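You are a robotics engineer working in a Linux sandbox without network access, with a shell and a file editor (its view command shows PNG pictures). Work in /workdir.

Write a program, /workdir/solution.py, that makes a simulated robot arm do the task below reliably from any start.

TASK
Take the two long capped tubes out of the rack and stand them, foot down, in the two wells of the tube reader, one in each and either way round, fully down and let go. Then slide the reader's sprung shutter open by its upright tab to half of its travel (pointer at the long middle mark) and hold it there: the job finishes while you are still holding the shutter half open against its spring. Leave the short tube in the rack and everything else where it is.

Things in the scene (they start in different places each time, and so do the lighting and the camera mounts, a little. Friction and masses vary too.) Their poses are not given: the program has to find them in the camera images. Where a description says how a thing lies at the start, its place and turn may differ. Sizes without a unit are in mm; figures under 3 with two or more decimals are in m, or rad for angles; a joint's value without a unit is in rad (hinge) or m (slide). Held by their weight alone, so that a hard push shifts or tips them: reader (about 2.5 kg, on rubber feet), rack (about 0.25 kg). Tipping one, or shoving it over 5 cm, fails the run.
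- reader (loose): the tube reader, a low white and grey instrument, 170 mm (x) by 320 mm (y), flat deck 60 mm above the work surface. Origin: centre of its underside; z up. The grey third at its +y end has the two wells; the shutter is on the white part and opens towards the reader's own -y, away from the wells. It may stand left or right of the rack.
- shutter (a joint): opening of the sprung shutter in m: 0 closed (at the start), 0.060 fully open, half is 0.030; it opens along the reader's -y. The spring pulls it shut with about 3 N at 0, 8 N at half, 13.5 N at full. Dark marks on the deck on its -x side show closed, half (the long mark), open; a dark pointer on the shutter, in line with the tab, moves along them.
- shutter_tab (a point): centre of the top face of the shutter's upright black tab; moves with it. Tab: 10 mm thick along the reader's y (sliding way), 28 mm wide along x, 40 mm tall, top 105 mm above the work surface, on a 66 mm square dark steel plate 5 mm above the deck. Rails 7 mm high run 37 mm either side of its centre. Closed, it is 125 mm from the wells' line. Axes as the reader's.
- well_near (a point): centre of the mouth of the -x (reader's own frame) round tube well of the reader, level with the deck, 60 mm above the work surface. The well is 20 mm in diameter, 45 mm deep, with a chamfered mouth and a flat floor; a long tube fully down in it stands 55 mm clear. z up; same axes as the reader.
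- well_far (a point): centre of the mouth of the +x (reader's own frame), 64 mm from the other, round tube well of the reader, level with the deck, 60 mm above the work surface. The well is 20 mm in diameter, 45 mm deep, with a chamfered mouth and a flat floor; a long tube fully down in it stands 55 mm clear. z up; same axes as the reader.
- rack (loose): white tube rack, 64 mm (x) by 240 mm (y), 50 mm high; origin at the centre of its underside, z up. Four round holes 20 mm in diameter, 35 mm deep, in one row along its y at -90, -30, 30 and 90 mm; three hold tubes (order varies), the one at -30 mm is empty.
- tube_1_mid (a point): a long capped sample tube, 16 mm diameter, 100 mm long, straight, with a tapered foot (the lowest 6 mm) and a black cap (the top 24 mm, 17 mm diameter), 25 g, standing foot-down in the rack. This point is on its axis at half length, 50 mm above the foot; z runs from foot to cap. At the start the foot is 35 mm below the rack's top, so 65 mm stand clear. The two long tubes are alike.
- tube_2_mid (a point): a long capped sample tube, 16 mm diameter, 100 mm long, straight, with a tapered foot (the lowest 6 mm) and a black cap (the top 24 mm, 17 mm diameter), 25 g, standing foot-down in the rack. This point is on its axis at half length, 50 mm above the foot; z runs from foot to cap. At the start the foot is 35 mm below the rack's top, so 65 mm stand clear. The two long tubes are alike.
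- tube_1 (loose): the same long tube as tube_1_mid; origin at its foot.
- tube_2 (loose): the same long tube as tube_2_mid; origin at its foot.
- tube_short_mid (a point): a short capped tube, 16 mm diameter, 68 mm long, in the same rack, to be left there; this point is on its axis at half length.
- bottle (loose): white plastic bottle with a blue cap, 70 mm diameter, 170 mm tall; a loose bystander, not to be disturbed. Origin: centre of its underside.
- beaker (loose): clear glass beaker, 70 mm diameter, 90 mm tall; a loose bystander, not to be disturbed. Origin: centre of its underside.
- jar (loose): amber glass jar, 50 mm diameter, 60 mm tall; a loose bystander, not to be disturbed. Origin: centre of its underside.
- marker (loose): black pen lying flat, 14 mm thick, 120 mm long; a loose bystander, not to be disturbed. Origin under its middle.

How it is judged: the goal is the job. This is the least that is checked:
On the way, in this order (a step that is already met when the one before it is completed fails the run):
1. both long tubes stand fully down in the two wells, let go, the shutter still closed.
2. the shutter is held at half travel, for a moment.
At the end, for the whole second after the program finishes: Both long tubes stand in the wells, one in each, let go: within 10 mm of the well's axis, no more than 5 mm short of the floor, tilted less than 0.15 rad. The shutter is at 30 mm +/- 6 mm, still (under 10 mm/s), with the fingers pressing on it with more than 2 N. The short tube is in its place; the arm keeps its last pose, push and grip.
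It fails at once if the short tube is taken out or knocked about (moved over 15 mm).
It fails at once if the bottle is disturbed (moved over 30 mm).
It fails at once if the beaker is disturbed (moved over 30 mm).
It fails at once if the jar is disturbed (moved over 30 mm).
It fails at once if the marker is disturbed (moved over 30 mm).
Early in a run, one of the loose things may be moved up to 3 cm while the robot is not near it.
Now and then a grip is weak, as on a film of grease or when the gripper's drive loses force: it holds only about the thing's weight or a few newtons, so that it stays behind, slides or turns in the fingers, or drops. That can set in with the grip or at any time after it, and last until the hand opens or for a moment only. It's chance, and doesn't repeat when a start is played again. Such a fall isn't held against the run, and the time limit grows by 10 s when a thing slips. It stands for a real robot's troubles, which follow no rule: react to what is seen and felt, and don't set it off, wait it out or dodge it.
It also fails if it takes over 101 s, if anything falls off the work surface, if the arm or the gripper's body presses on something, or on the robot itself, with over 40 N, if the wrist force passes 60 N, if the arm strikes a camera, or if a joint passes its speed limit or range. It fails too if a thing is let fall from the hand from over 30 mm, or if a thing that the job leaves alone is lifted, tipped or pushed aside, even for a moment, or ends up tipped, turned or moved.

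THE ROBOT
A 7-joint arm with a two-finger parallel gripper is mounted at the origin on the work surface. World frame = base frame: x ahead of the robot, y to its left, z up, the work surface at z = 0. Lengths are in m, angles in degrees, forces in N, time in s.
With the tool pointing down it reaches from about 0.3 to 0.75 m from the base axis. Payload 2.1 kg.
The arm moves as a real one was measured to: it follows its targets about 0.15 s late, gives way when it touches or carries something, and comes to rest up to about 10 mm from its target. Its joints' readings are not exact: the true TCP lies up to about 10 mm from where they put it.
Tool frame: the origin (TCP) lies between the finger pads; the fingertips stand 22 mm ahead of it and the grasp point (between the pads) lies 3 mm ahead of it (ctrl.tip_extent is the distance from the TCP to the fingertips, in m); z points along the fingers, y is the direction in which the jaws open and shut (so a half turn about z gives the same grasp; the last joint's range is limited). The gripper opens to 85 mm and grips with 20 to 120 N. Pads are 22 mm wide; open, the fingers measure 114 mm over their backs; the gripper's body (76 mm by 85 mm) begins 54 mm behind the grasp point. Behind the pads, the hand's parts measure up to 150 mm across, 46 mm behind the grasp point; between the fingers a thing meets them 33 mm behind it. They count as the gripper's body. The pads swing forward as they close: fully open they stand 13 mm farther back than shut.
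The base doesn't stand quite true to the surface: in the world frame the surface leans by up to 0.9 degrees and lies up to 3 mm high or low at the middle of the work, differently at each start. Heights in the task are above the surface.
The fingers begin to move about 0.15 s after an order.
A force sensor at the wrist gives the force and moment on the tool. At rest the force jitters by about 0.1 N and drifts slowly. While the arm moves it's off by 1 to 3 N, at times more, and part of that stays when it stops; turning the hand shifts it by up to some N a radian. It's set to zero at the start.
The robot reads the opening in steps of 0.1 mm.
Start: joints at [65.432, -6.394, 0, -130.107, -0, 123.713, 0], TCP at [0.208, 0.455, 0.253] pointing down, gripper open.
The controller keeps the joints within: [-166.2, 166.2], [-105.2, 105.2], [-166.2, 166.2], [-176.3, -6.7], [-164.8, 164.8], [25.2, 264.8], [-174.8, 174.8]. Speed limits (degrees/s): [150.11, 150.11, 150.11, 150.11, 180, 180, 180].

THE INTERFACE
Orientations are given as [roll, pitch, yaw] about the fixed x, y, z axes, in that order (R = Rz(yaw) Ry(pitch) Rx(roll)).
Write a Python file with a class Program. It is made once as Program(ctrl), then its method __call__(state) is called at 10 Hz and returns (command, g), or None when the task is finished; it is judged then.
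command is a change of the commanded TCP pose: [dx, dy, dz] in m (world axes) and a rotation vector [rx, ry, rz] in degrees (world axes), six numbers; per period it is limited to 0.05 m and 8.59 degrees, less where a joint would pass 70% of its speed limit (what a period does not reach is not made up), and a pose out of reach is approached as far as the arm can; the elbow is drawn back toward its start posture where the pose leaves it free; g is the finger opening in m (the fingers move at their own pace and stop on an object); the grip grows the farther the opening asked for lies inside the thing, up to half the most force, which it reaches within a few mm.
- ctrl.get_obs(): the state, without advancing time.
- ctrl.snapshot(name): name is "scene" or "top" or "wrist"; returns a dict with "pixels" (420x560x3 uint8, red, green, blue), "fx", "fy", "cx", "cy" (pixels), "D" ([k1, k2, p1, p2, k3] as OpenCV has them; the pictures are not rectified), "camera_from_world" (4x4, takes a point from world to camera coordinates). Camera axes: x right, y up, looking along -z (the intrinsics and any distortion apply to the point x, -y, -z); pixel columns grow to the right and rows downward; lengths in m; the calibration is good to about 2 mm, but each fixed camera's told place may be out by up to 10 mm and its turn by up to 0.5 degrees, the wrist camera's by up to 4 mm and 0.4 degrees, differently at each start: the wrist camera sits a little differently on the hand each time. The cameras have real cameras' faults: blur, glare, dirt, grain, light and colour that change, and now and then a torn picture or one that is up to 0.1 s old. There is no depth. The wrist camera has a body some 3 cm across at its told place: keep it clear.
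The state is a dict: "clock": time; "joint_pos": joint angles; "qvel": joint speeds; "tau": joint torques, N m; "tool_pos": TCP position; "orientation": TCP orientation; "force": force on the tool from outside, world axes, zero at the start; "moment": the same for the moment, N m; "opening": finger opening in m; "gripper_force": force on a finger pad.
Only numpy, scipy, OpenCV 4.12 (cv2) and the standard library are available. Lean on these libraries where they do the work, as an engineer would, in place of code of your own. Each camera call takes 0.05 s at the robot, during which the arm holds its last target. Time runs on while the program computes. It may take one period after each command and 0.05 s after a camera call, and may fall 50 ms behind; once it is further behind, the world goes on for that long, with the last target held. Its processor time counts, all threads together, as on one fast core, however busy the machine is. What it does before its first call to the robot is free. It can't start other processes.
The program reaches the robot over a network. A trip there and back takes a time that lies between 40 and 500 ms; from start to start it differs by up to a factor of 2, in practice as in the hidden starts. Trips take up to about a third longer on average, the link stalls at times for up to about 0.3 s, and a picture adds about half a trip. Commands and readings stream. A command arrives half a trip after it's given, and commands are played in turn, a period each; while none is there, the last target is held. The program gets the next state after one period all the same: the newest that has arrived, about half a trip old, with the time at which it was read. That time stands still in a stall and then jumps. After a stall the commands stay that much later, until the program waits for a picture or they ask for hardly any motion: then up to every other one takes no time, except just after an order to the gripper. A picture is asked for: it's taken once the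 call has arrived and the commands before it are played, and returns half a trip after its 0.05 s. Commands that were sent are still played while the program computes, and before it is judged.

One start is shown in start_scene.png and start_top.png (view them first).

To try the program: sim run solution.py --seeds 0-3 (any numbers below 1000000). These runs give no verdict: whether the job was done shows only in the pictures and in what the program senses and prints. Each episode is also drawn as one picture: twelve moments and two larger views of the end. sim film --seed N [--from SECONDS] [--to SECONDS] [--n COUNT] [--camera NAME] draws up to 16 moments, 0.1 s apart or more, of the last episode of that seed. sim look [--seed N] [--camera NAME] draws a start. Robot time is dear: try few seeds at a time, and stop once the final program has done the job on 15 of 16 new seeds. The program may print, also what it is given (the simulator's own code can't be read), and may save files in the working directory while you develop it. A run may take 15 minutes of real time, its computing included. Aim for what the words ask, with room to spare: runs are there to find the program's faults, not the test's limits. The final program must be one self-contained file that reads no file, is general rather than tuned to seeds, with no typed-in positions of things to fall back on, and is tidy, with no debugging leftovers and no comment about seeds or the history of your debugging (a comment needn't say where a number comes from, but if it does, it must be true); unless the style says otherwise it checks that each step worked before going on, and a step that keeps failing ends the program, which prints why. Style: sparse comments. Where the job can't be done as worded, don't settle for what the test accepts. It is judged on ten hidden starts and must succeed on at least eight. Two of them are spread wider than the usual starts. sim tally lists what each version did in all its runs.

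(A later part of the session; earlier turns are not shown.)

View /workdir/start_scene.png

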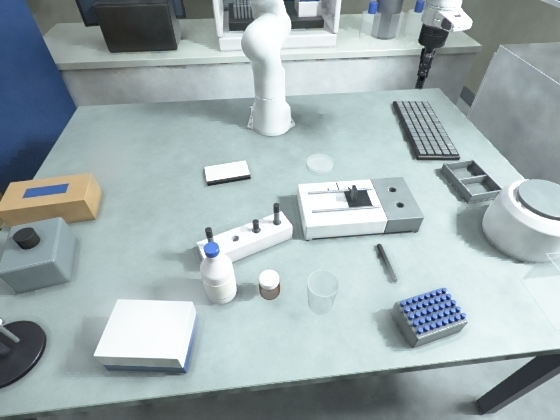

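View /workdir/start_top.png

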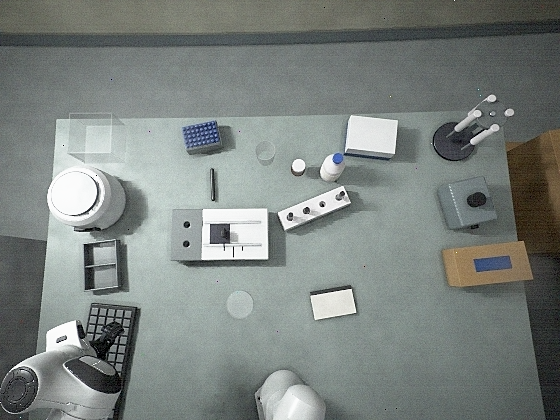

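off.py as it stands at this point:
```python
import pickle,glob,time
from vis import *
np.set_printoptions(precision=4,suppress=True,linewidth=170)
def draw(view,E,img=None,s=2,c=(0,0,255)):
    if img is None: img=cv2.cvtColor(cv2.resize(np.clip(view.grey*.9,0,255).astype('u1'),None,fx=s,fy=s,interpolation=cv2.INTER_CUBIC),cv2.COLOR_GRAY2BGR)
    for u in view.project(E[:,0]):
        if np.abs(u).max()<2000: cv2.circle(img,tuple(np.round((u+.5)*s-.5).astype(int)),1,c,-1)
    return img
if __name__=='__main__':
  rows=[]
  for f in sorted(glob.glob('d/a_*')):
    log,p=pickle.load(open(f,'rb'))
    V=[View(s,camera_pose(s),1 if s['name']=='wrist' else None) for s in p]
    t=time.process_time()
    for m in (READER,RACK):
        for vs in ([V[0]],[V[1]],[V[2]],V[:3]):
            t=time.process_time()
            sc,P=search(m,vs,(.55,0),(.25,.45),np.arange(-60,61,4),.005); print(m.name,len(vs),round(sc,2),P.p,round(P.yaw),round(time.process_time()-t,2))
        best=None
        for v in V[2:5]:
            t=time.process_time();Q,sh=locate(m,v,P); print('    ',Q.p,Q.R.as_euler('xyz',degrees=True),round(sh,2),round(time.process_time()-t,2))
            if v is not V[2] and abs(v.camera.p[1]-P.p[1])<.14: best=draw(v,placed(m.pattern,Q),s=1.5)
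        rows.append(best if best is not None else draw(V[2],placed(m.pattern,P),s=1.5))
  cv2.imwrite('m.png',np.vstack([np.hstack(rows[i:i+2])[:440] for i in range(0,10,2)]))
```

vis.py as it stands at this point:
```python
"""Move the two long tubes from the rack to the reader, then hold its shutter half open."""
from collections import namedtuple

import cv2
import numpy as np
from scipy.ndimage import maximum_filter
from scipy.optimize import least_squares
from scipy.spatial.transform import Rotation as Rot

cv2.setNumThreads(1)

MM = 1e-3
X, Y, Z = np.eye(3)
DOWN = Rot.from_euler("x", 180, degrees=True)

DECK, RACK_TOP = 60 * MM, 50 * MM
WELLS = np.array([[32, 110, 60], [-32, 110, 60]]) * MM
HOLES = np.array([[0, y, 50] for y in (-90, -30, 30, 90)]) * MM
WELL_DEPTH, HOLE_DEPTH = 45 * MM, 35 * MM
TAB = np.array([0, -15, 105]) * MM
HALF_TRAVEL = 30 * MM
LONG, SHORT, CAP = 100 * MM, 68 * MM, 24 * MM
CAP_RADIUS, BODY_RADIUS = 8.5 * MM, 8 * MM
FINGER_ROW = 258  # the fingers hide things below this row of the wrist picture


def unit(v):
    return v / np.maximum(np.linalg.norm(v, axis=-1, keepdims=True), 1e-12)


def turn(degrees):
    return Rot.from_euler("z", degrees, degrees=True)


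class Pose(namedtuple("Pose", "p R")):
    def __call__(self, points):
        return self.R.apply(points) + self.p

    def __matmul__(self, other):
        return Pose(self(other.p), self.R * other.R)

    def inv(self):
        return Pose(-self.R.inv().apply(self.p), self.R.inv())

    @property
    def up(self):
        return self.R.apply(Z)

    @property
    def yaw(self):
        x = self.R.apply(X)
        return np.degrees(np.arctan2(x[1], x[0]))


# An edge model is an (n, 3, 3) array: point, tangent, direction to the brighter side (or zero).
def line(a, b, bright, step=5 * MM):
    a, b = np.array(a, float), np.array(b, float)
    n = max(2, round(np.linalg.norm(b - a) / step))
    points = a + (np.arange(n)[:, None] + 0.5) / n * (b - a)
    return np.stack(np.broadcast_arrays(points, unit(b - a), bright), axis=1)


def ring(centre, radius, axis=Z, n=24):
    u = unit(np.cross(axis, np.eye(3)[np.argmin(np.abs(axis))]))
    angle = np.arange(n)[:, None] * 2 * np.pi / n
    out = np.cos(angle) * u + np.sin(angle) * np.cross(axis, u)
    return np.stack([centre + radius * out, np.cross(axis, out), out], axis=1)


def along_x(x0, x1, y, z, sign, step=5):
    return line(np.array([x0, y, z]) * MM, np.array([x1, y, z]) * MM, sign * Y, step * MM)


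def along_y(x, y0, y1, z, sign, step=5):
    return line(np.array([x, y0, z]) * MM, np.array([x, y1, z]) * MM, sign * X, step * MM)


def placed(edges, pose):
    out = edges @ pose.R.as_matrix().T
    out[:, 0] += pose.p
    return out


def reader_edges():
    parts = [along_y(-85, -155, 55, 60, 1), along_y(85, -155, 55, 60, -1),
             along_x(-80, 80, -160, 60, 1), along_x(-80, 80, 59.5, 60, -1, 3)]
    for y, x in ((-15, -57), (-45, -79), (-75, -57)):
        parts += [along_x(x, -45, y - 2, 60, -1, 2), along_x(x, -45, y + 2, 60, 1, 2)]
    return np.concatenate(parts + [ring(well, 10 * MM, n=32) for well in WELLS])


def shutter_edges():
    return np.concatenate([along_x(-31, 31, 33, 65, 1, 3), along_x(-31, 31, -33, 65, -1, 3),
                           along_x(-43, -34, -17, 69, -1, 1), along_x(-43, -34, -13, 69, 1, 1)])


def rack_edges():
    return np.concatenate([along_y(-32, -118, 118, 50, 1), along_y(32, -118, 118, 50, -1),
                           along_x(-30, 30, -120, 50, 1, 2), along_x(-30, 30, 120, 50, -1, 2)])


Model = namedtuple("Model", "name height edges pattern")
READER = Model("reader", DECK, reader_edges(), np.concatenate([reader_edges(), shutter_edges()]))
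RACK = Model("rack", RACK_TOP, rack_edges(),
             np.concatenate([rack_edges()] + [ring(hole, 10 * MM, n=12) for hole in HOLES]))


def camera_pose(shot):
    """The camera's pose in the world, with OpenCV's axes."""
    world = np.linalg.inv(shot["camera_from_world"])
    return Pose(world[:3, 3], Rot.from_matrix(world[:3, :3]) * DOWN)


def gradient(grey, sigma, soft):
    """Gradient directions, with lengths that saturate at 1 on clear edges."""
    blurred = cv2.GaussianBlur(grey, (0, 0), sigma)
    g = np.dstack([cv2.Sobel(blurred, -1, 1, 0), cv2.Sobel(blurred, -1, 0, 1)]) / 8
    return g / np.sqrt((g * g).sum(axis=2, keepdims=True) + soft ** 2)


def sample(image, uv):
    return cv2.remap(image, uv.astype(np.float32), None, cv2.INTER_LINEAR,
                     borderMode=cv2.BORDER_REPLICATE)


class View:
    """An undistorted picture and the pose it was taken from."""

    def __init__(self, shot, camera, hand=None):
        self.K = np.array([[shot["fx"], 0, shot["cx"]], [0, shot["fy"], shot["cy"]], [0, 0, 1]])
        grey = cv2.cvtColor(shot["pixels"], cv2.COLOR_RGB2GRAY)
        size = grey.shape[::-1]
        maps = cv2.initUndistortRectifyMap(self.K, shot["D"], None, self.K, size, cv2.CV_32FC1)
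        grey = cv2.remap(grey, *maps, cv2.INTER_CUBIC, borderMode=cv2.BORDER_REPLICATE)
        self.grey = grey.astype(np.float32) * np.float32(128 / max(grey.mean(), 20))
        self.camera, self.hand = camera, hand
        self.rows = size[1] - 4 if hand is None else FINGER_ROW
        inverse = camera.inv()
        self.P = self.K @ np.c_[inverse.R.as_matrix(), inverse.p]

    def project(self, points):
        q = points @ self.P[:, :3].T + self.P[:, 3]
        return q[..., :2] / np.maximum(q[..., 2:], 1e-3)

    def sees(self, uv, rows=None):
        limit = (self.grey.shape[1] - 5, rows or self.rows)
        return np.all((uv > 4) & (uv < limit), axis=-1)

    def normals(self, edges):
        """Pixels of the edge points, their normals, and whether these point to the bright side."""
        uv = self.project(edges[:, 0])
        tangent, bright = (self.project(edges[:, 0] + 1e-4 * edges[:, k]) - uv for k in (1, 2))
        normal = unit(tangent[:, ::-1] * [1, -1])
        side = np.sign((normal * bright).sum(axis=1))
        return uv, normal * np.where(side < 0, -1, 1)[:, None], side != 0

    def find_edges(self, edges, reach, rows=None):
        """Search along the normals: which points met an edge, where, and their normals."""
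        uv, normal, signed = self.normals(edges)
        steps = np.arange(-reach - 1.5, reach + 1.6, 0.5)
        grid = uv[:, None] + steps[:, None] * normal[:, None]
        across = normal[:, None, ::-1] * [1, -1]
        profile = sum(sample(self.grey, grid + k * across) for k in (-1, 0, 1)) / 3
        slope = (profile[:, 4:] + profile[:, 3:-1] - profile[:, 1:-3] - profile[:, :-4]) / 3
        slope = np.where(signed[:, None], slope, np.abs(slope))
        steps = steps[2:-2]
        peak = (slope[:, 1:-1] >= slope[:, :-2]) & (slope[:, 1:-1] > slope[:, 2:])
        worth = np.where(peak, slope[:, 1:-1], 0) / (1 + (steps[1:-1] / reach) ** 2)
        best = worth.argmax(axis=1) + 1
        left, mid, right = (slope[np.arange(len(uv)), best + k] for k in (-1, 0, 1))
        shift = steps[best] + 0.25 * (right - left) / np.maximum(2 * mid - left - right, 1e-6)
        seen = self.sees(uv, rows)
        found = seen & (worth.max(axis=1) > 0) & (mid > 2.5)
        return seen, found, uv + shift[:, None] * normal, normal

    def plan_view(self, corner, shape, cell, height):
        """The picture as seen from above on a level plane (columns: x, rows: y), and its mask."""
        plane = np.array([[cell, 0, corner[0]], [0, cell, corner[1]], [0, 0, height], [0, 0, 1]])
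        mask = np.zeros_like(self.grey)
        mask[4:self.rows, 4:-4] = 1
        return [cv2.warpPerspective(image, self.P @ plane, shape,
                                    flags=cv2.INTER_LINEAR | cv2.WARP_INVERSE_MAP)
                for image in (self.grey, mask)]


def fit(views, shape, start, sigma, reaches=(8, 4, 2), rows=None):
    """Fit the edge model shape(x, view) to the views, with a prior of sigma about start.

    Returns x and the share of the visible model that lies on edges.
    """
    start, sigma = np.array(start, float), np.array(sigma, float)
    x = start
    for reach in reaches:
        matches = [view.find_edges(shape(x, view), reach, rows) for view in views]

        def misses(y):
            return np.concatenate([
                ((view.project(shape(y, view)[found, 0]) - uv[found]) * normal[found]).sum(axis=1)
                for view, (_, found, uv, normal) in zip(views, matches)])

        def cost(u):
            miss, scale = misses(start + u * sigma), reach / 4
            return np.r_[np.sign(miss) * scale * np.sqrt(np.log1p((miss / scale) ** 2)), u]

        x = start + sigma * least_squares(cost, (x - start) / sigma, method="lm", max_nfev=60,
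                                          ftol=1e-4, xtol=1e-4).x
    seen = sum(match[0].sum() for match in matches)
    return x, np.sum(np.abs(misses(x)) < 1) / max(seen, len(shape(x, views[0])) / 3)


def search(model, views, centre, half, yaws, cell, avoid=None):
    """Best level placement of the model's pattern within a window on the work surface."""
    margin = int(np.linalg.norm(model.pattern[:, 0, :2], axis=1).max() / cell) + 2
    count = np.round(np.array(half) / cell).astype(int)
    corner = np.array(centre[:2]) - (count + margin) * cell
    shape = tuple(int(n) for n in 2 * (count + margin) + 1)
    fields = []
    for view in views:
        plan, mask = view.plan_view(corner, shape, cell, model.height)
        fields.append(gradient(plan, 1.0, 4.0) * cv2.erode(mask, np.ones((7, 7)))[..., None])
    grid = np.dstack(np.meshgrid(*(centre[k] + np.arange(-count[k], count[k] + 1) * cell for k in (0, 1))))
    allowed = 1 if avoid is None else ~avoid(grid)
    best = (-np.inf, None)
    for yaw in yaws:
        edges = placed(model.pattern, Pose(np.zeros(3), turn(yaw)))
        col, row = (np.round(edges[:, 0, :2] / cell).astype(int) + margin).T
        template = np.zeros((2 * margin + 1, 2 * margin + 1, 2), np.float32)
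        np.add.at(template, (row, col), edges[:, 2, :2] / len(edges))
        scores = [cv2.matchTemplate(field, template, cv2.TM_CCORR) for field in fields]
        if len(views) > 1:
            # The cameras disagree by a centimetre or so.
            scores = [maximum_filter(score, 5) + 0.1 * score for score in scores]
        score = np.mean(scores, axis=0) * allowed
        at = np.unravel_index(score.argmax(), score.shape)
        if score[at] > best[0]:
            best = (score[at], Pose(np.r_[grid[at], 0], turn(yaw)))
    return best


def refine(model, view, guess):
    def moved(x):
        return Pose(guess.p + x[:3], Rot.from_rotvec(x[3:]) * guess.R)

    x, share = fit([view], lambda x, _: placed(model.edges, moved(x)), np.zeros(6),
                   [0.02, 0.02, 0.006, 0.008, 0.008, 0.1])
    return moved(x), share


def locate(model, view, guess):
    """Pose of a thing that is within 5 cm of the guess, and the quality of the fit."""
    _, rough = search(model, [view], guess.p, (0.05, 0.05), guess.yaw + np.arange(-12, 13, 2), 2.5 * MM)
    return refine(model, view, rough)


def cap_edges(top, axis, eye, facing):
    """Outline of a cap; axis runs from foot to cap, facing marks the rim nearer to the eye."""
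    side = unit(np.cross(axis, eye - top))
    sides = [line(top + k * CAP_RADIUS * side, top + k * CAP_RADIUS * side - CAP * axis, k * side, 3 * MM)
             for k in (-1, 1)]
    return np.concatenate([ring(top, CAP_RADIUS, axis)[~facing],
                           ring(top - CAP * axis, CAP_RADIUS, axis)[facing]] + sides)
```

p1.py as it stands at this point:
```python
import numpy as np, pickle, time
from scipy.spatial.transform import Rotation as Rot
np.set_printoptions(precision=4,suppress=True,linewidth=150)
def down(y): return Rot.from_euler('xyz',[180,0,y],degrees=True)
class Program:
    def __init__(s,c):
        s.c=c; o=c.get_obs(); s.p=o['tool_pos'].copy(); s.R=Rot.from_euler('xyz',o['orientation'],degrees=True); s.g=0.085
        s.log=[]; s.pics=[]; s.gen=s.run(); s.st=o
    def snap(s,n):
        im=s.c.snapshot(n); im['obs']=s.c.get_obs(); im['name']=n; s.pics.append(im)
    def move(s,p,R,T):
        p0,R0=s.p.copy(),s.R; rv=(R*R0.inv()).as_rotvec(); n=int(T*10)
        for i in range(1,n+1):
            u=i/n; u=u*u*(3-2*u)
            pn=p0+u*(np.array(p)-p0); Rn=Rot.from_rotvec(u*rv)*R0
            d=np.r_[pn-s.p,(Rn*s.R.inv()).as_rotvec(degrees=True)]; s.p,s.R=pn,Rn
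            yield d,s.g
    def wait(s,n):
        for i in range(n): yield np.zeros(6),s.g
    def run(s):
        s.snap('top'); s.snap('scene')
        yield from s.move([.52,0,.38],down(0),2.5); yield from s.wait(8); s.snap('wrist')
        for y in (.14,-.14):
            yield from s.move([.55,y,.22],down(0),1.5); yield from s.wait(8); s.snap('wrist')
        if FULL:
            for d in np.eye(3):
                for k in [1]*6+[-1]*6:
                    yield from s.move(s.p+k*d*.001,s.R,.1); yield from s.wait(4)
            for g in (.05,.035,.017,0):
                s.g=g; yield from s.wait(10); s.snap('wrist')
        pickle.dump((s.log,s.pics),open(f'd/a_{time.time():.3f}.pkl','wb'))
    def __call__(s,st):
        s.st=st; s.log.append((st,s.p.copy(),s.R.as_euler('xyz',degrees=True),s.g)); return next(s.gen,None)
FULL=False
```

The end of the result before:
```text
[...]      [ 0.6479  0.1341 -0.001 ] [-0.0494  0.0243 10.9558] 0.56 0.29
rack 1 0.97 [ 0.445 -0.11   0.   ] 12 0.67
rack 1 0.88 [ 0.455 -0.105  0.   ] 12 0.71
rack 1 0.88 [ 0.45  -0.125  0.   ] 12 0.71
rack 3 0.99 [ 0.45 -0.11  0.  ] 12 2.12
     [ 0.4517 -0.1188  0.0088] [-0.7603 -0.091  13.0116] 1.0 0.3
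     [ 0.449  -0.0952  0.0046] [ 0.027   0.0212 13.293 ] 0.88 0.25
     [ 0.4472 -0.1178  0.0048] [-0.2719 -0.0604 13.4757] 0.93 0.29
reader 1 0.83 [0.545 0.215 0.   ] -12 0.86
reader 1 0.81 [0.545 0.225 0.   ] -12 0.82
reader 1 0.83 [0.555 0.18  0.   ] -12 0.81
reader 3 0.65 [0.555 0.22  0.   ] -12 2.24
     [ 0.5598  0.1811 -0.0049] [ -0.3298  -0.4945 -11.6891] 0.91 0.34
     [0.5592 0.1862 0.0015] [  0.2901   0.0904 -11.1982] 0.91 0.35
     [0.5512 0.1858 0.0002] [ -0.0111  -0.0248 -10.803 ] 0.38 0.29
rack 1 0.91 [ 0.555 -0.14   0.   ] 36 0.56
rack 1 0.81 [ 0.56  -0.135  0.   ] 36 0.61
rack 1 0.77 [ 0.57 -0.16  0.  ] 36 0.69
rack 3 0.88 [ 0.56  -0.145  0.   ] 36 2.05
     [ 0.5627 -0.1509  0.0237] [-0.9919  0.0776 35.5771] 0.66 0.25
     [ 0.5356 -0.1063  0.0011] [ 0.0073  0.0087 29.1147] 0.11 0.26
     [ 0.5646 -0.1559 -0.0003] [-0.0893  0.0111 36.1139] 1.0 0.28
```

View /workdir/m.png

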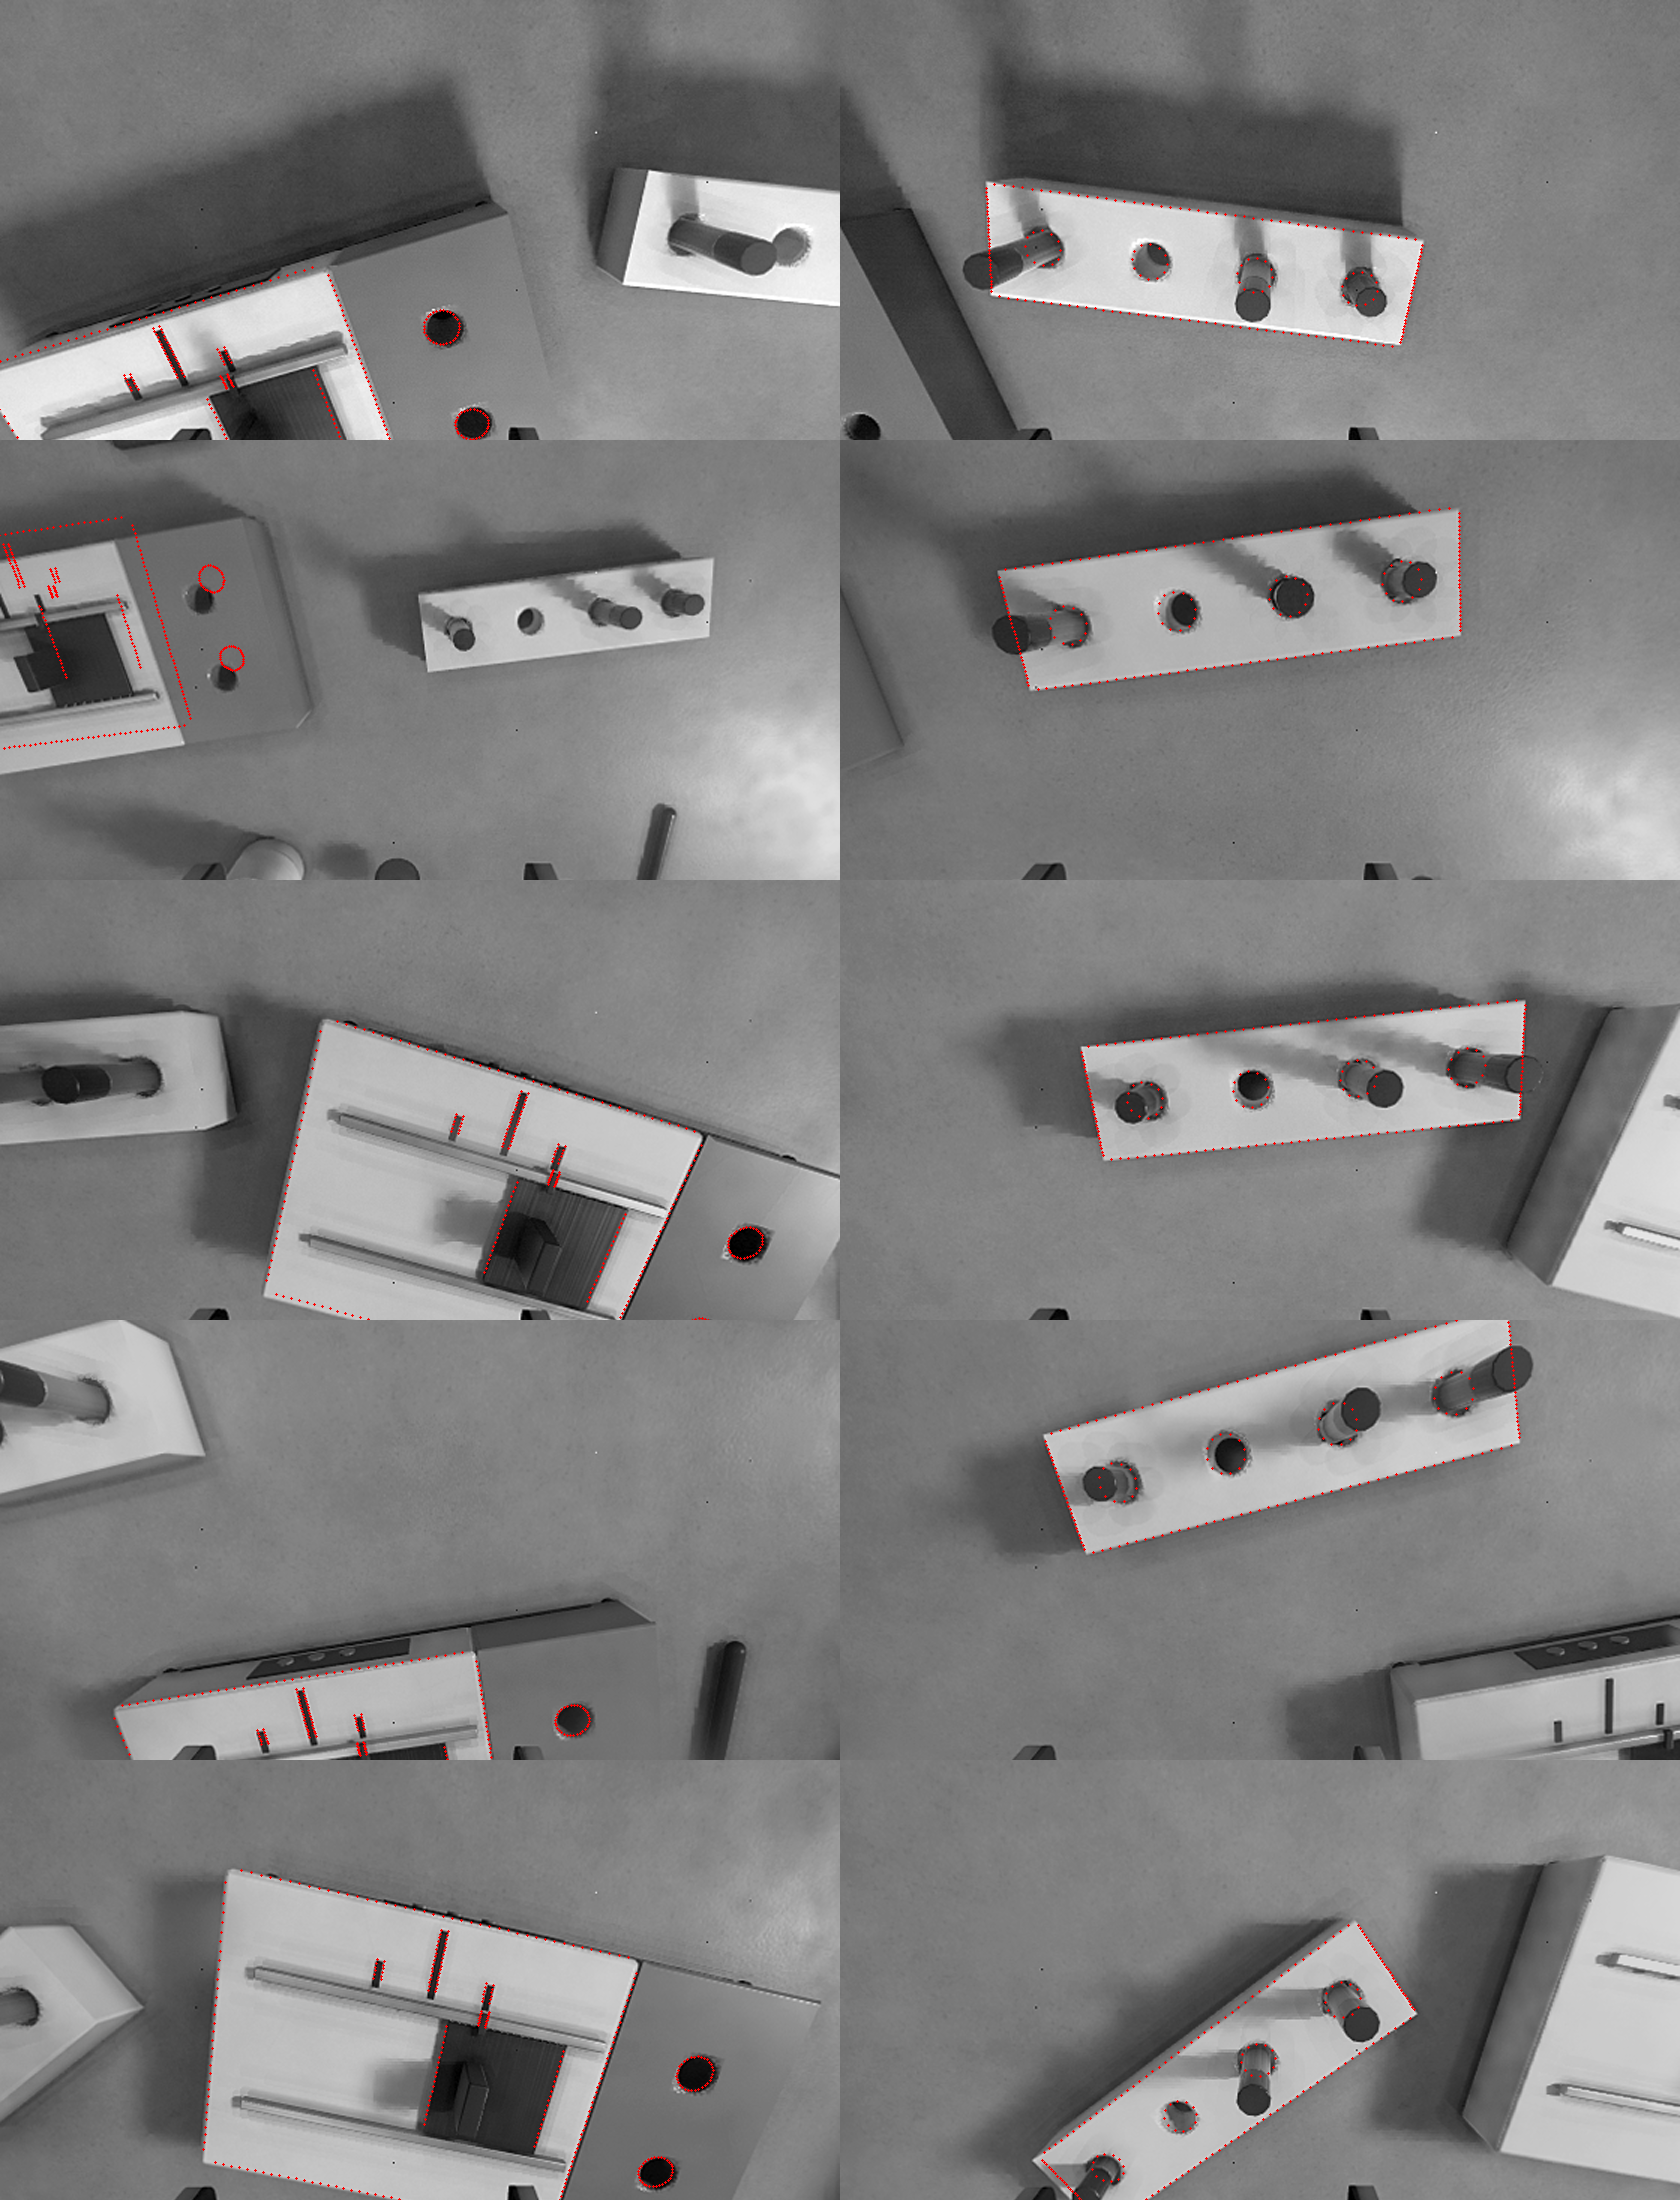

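```bash
cd /workdir; python3 - <<'E'
s=open('vis.py').read()
s=s.replace("from scipy.ndimage","from scipy import fft\nfrom scipy.ndimage")
s=s.replace("""    shape = tuple(int(n) for n in 2 * (count + margin) + 1)
    fields = []
""","""    shape = tuple(fft.next_fast_len(int(n)) for n in 2 * (count + margin) + 1)
    spectra = []
""")
s=s.replace("""        fields.append(gradient(plan, 1.0, 4.0) * cv2.erode(mask, np.ones((7, 7)))[..., None])
""","""        field = gradient(plan, 1.0, 4.0) * cv2.erode(mask, np.ones((7, 7)))[..., None]
        spectra.append(fft.fft2(field[..., 0] + 1j * field[..., 1]))
""")
s=s.replace("""        template = np.zeros((2 * margin + 1, 2 * margin + 1, 2), np.float32)
        np.add.at(template, (row, col), edges[:, 2, :2] / len(edges))
        scores = [cv2.matchTemplate(field, template, cv2.TM_CCORR) for field in fields]
""","""        template = np.zeros(shape[::-1], np.complex64)
        np.add.at(template, (row, col), edges[:, 2, :2] @ [1, 1j] / len(edges))
        template = fft.fft2(template).conj()
        scores = [fft.ifft2(s * template).real[:grid.shape[0], :grid.shape[1]] for s in spectra]
""")
s=s.replace("disagree by a centimetre or so.","disagree by a centimetre or two.").replace("maximum_filter(score, 5)","maximum_filter(score, 7)")
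open('vis.py','w').write(s)
s=open('p1.py').read()
a=s.index("        s.snap('top')");b=s.index("        pickle.dump")
s="import sys\n"+open('vis.py').read()+s[:a]+'''        s.snap('top'); s.snap('scene'); s.snap('wrist')
        V=[View(q,camera_pose(q)) for q in s.pics[:2]]
        sc,P=search(READER,V,(.55,0),(.25,.45),np.arange(-60,61,4),.005); print(sc,P.p,P.yaw)
        c=P([0,20*MM,.06]); first=True
        for yaw,pitch,roll,dist,dx,dy in [(0,0,0,.34,0,0),(0,0,0,.34,.05,.1),(0,0,0,.34,.05,-.1),(0,0,0,.2,0,0),(45,0,0,.2,0,0),(90,0,0,.2,0,0),(-45,0,0,.2,0,0),(-90,0,0,.2,0,0),(0,0,0,.2,0,0),(0,-20,0,.22,0,0),(0,20,0,.24,0,0),(0,0,22,.24,0,0),(0,0,-22,.24,0,0),(0,0,0,.16,0,0)]:
            R=Rot.from_euler('xyz',[roll,pitch,0],degrees=True)*down(yaw)
            p=c-R.apply([-.02,0,dist])+[dx,dy,0]
            yield from s.move(p,R,2.8 if first or (R*s.R.inv()).magnitude()>1 else 1.2); first=False
            yield from s.wait(7); s.snap('wrist')
'''+s[b:].replace('d/a_','d/c_')
open('p2.py','w').write(s)
E
python3 off.py | head -12; sim run p2.py --seeds 2-4
```

```text
reader 1 0.84 [ 0.585 -0.175  0.   ] 16 0.13
reader 1 0.78 [ 0.6  -0.19  0.  ] 16 0.12
reader 1 0.52 [ 0.63  -0.225  0.   ] 16 0.11
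reader 3 0.61 [ 0.59 -0.18  0.  ] 16 0.29
     [ 0.6271 -0.2172  0.0112] [-0.4749  0.0565 16.4713] 0.88 0.11
     [ 0.57   -0.142  -0.0125] [ 0.1236  0.0331 16.0633] 0.52 0.1
     [ 0.6187 -0.214   0.0089] [ 0.2865 -0.0406 16.2779] 0.67 0.11
rack 1 0.93 [0.51  0.135 0.   ] -8 0.11
rack 1 0.81 [0.53 0.12 0.  ] -8 0.11
rack 1 0.9 [0.525 0.105 0.   ] -8 0.1
rack 3 0.91 [0.525 0.12  0.   ] -8 0.3
     [0.5269 0.1059 0.0005] [ 0.2231  0.2568 -6.6157] 1.0 0.07
seed 2: ran (37.82 s, 0.07 s of it while the program computed)
  peaks (forces smoothed over 0.04 s; joint_speed as a share of its limit): {'wrist_N': 4.58, 'joint_speed': 0.67}
  printed:
    0.898197 [0.515 0.255 0.   ] -12.0
seed 3: ran (36.38 s, 0.1 s of it while the program computed)
  peaks (forces smoothed over 0.04 s; joint_speed as a share of its limit): {'wrist_N': 1.84, 'joint_speed': 0.61}
  printed:
    0.8809329 [ 0.49 -0.3   0.  ] 4.0
seed 4: ran (37.67 s, 0.06 s of it while the program computed)
  peaks (forces smoothed over 0.04 s; joint_speed as a share of its limit): {'wrist_N': 8.83, 'joint_speed': 0.69}
  printed:
    0.91302073 [0.615 0.135 0.   ] -15.999999999999996
seed 2 drawn, picture: /workdir/pics/film_9_2.png
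seed 3 drawn, picture: /workdir/pics/film_9_3.png
seed 4 drawn, picture: /workdir/pics/film_9_4.png
3 run
```

```bash
cd /workdir; cat > cal.py <<'E'
from off import *
DH=[(0,.333,0),(0,0,-90),(0,.316,90),(.0825,0,90),(-.0825,.384,-90),(0,0,90),(.088,0,90)]
def fk(q):
    T=np.eye(4)
    for (a,d,al),t in zip(DH,np.radians(q)):
        ca,sa,c,s=np.cos(np.radians(al)),np.sin(np.radians(al)),np.cos(t),np.sin(t)
        T=T@np.array([[c,-s,0,a],[s*ca,c*ca,-sa,-d*sa],[s*sa,c*sa,ca,d*ca],[0,0,0,1]])
    return Pose(T[:3,3],Rot.from_matrix(T[:3,:3]))
def hp(o): return Pose(o['tool_pos'],Rot.from_euler('xyz',o['orientation'],degrees=True))
for f in sorted(glob.glob('d/c_*')):
    log,p=pickle.load(open(f,'rb'))
    _,P=search(READER,[View(q,camera_pose(q)) for q in p[:2]],(.55,0),(.25,.45),np.arange(-60,61,4),.005)
    o=p[2]['obs'];TOOL=fk(o['joint_pos']).inv()@hp(o);print(TOOL.p,TOOL.R.as_rotvec(degrees=True))
    M=hp(o).inv()@camera_pose(p[2]);print(M.p,M.R.as_euler('xyz',degrees=True))
    D=[];ims=[]
    for s in p[3:]:
        v=View(s,camera_pose(s),1);Q,sh=locate(READER,v,P)
        x,sh=fit([v],lambda x,_:placed(READER.edges,Pose(Q.p+x[:3],Rot.from_rotvec(x[3:])*Q.R)),np.zeros(6),[.02,.02,.02,.05,.05,.1],(4,2))
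        Q=Pose(Q.p+x[:3],Rot.from_rotvec(x[3:])*Q.R)
        m=hp(s['obs']).inv()@camera_pose(s)
        print(Q([0,.06,.06])*1e3,Q.R.as_euler('xyz',degrees=True),round(sh,2),m.p*1e3)
        seen,found,uv,n=v.find_edges(placed(READER.edges,Q),2); ims.append(draw(v,placed(READER.edges,Q),s=1))
        if sh>.6: D.append((s['obs']['joint_pos'],v,READER.edges[found,0],uv[found],n[found]))
    def res(x,mode):
        O=Pose(Q.p+x[:3],Rot.from_rotvec(x[3:6])*Q.R); Mm=Pose(M.p+x[6:9],Rot.from_rotvec(x[9:12])*M.R); r=[]
        for q,v,Pt,uv,n in D:
            C=fk(q+np.degrees(x[12:19]))@TOOL@Mm
            c=(C.inv()@O)(Pt); u=c[:,:2]/c[:,2:]*np.diag(v.K)[:2]*(1+x[19])+v.K[:2,2]+x[20:22]*300
            r.append(((u-uv)*n).sum(1))
        w=np.r_[np.zeros(12),np.ones(7)*mode[0],np.ones(3)*mode[1]]
        return np.r_[np.concatenate(r),w*x]
    for mode in [(1e6,1e6),(100,1e6),(100,100)]:
        r=least_squares(res,np.zeros(22),args=(mode,),loss='soft_l1',f_scale=.5,x_scale=.01) if 0 else least_squares(res,np.zeros(22),args=(mode,),method='lm');x=r.x
        print(mode,'rms',r.fun.std().round(2),'t',x[6:9]*1e3,'r',np.degrees(x[9:12]),'q',np.degrees(x[12:19]).round(2),x[19:]*[100,300,300])
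cv2.imwrite('m.png',np.vstack([np.hstack(ims[i:i+3]) for i in range(0,12,3)]))
E
python3 cal.py
```

View /workdir/m.png

```text
[-0.     -0.      0.2584] [ 0. -0. -0.]
[-0.0837 -0.0172 -0.1216] [-18.9584  -0.0202 -89.9781]
[ 499.681  -264.4126   61.7196] [0.2613 0.3267 3.0547] 0.95 [ -83.8224  -17.1168 -121.6656]
[ 503.7279 -265.6851   59.7296] [-1.3435  0.8601  2.9228] 0.89 [ -83.6859  -17.2365 -121.6109]
[ 497.2293 -264.8856   57.0591] [ 0.336  -0.0392  2.8903] 0.92 [ -83.8108  -17.1304 -121.7407]
[ 500.5378 -259.9684   63.3784] [ 0.3266 -0.6244  3.4293] 0.92 [ -83.7834  -17.034  -121.5954]
[ 501.3817 -259.097    60.8816] [-0.1434  0.0162  3.6444] 0.89 [ -83.6942  -17.1599 -121.5972]
[ 501.8178 -257.9621   59.8817] [-0.012   0.2399  3.6245] 0.88 [ -83.695   -17.1585 -121.599 ]
[ 500.2809 -259.757    59.2626] [-0.9407  1.6566  3.2977] 0.86 [ -83.6992  -17.1437 -121.5962]
[ 498.7226 -258.4011   65.0699] [1.4151 1.8154 3.0058] 0.8 [ -83.7015  -17.1394 -121.595 ]
[ 500.5521 -259.8383   63.584 ] [ 0.2755 -0.7228  3.4665] 0.93 [ -83.6944  -17.1598 -121.5953]
[ 498.5523 -257.393    61.1827] [-0.2457 -0.4406  3.5805] 0.94 [ -83.7011  -17.1534 -121.5949]
[ 501.0293 -263.0513   60.4005] [-0.3666 -1.2608  3.3781] 0.82 [ -83.7703  -17.2013 -121.7856]
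[ 495.9533 -261.5831   53.4495] [ 0.4584 -0.6598  2.9152] 0.94 [ -83.7771  -17.102  -121.6693]
[ 506.2109 -257.5325   62.4427] [-1.1586  0.4527  3.4985] 0.85 [ -83.7119  -17.1273 -121.5712]
[ 500.7694 -257.9684   63.3667] [ 0.1427 -0.8004  3.6421] 0.89 [ -83.6974  -17.1524 -121.5945]
(1000000.0, 1000000.0) rms 1.77 t [0.2887 5.9924 2.7397] r [ 1.5368 -0.0172  1.2823] q [ 0.  0.  0. -0.  0.  0. -0.] [ 0. -0.  0.]
(100, 1000000.0) rms 0.7 t [ 0.776  -2.8237  1.2999] r [-0.3026 -0.198   0.0949] q [-0.   -0.01 -0.03  0.1   1.41 -0.59  0.  ] [ 0. -0. -0.]
(100, 100) rms 0.69 t [ 0.0641 -2.7786  0.5385] r [-0.5019 -0.4718  0.1221] q [-0.    0.01  0.01  0.17  1.4  -0.67 -0.  ] [ 0.4435 -1.2912 -2.2237]
[-0.     -0.      0.2584] [ 0. -0. -0.]
[-0.0837 -0.0172 -0.1216] [-18.958   -0.0203 -89.9781]
[553.2005 306.5156  66.9534] [  2.0535  -0.3975 -13.8868] 0.94 [ -83.6818  -17.0268 -121.5842]
[554.9905 306.9027  66.4044] [  1.0105   0.8982 -14.2623] 0.89 [ -83.7393  -17.1085 -121.6618]
[551.4037 304.4327  61.6231] [  1.8817  -0.68   -13.9998] 0.92 [ -83.7194  -17.196  -121.6058]
[550.0903 309.5512  67.8056] [  2.016   -0.9051 -13.5462] 0.92 [ -83.6995  -17.1606 -121.6023]
[549.146  312.3243  65.3118] [  1.3276  -0.1958 -13.3403] 0.93 [ -83.6927  -17.1793 -121.6009]
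[546.8426 313.1581  65.0395] [  1.1641  -0.5021 -13.477 ] 0.93 [ -83.6955  -17.179  -121.5994]
[549.9829 306.8501  66.4167] [  1.7672   0.7516 -13.65  ] 0.85 [ -83.6997  -17.1439 -121.602 ]
[548.4658 305.3439  62.5808] [ -0.037    1.3626 -13.7019] 0.81 [ -83.5131  -17.2424 -121.5967]
[550.0406 309.6418  68.1673] [  2.0941  -0.9396 -13.523 ] 0.92 [ -83.6939  -17.1616 -121.5993]
[548.1523 315.2645  69.2782] [  1.7099  -1.0782 -12.9971] 0.92 [ -83.7     -17.1622 -121.6097]
[550.055  306.1327  62.9575] [  1.3904  -1.3996 -14.008 ] 0.83 [ -83.3545  -17.2156 -120.4923]
[547.5828 308.3881  58.9087] [  0.771   -1.5373 -13.7362] 0.9 [ -83.6991  -17.1569 -121.5987]
[553.1737 312.1607  70.1723] [  1.2903  -0.0691 -13.7176] 0.9 [ -83.8889  -17.2419 -121.899 ]
[548.9314 310.8735  67.6109] [  1.722   -0.834  -13.3448] 0.89 [ -83.7017  -17.1552 -121.5974]
(1000000.0, 1000000.0) rms 1.83 t [ 1.7868  6.0703 -0.4456] r [ 1.1438 -0.8811  0.7315] q [-0.  0.  0. -0.  0. -0.  0.] [-0. -0. -0.]
(100, 1000000.0) rms 0.68 t [-3.771   0.45   -2.1003] r [-0.1119  0.0479 -0.1942] q [ 0.    0.97  0.7   0.34  1.24 -0.45 -0.  ] [ 0. -0. -0.]
(100, 100) rms 0.66 t [-5.0302  1.6017 -2.6303] r [-0.531  -0.1245 -0.1543] q [-0.    0.88  0.74  0.46  1.21 -0.64 -0.  ] [ 0.3614 -3.9226 -2.3275]
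[-0.     -0.      0.2584] [ 0. -0.  0.]
[-0.0837 -0.0172 -0.1216] [-18.9585  -0.0202 -89.9782]
[664.6254 170.8983  64.7734] [  0.8006  -0.0538 -14.0423] 0.95 [ -83.7961  -16.9005 -121.5935]
[667.0861 171.6187  64.3431] [ -0.3376   1.0182 -14.574 ] 0.9 [ -83.5799  -17.1818 -121.1634]
[662.8305 169.4047  57.8167] [  0.6167  -0.557  -14.2076] 0.94 [ -83.6383  -16.9231 -121.5848]
[661.8314 175.9055  64.6118] [  0.4005  -0.7273 -13.4052] 0.9 [ -83.7165  -17.1518 -121.601 ]
[663.5555 176.5085  62.9189] [  0.1832  -0.0354 -13.499 ] 0.94 [ -83.6886  -17.1829 -121.5979]
[663.8179 177.3737  63.0254] [  1.0969  -0.4553 -13.6085] 0.89 [ -83.6884  -17.19   -121.6043]
[661.596  175.6791  65.4605] [  0.4183  -0.5205 -13.5967] 0.89 [ -83.5076  -17.0028 -121.5896]
[662.4315 176.0354  61.6785] [ -0.5465   2.5977 -13.9207] 0.85 [ -83.694   -17.1172 -121.5994]
[661.89   176.2258  64.6346] [  0.3598  -0.8492 -13.344 ] 0.9 [ -83.6916  -17.1732 -121.5941]
[662.4862 181.2657  65.2217] [  0.1957  -1.0108 -13.0713] 0.94 [ -83.6968  -17.1523 -121.6013]
[662.76   172.8412  64.3471] [  0.6256  -0.5622 -14.2374] 0.85 [ -84.7173  -16.9718 -122.672 ]
[659.9801 176.3674  55.9902] [ -0.4539  -1.7565 -13.7944] 0.86 [ -83.7829  -17.0829 -121.6235]
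[665.8111 178.5608  68.9959] [ -0.0751   0.1189 -13.4914] 0.9 [ -83.87    -17.4115 -121.923 ]
[661.8241 178.7191  65.7075] [  0.4655  -0.5572 -13.3385] 0.91 [ -83.7035  -17.1487 -121.5958]
(1000000.0, 1000000.0) rms 1.92 t [ 3.5253  6.626  -4.1147] r [ 1.5645 -0.6305  1.1907] q [-0.  0.  0. -0.  0. -0. -0.] [-0. -0.  0.]
(100, 1000000.0) rms 0.8 t [ 1.4116 -1.1796 -3.7103] r [-0.0118 -0.3266  0.332 ] q [ 0.    0.94  0.48  0.27  1.3  -0.11  0.  ] [ 0. -0. -0.]
(100, 100) rms 0.79 t [ 0.7066 -0.5018 -3.8381] r [-0.3521 -0.4067  0.3522] q [-0.    0.96  0.49  0.34  1.29 -0.2   0.  ] [ 0.1967 -2.8638 -1.2242]
```

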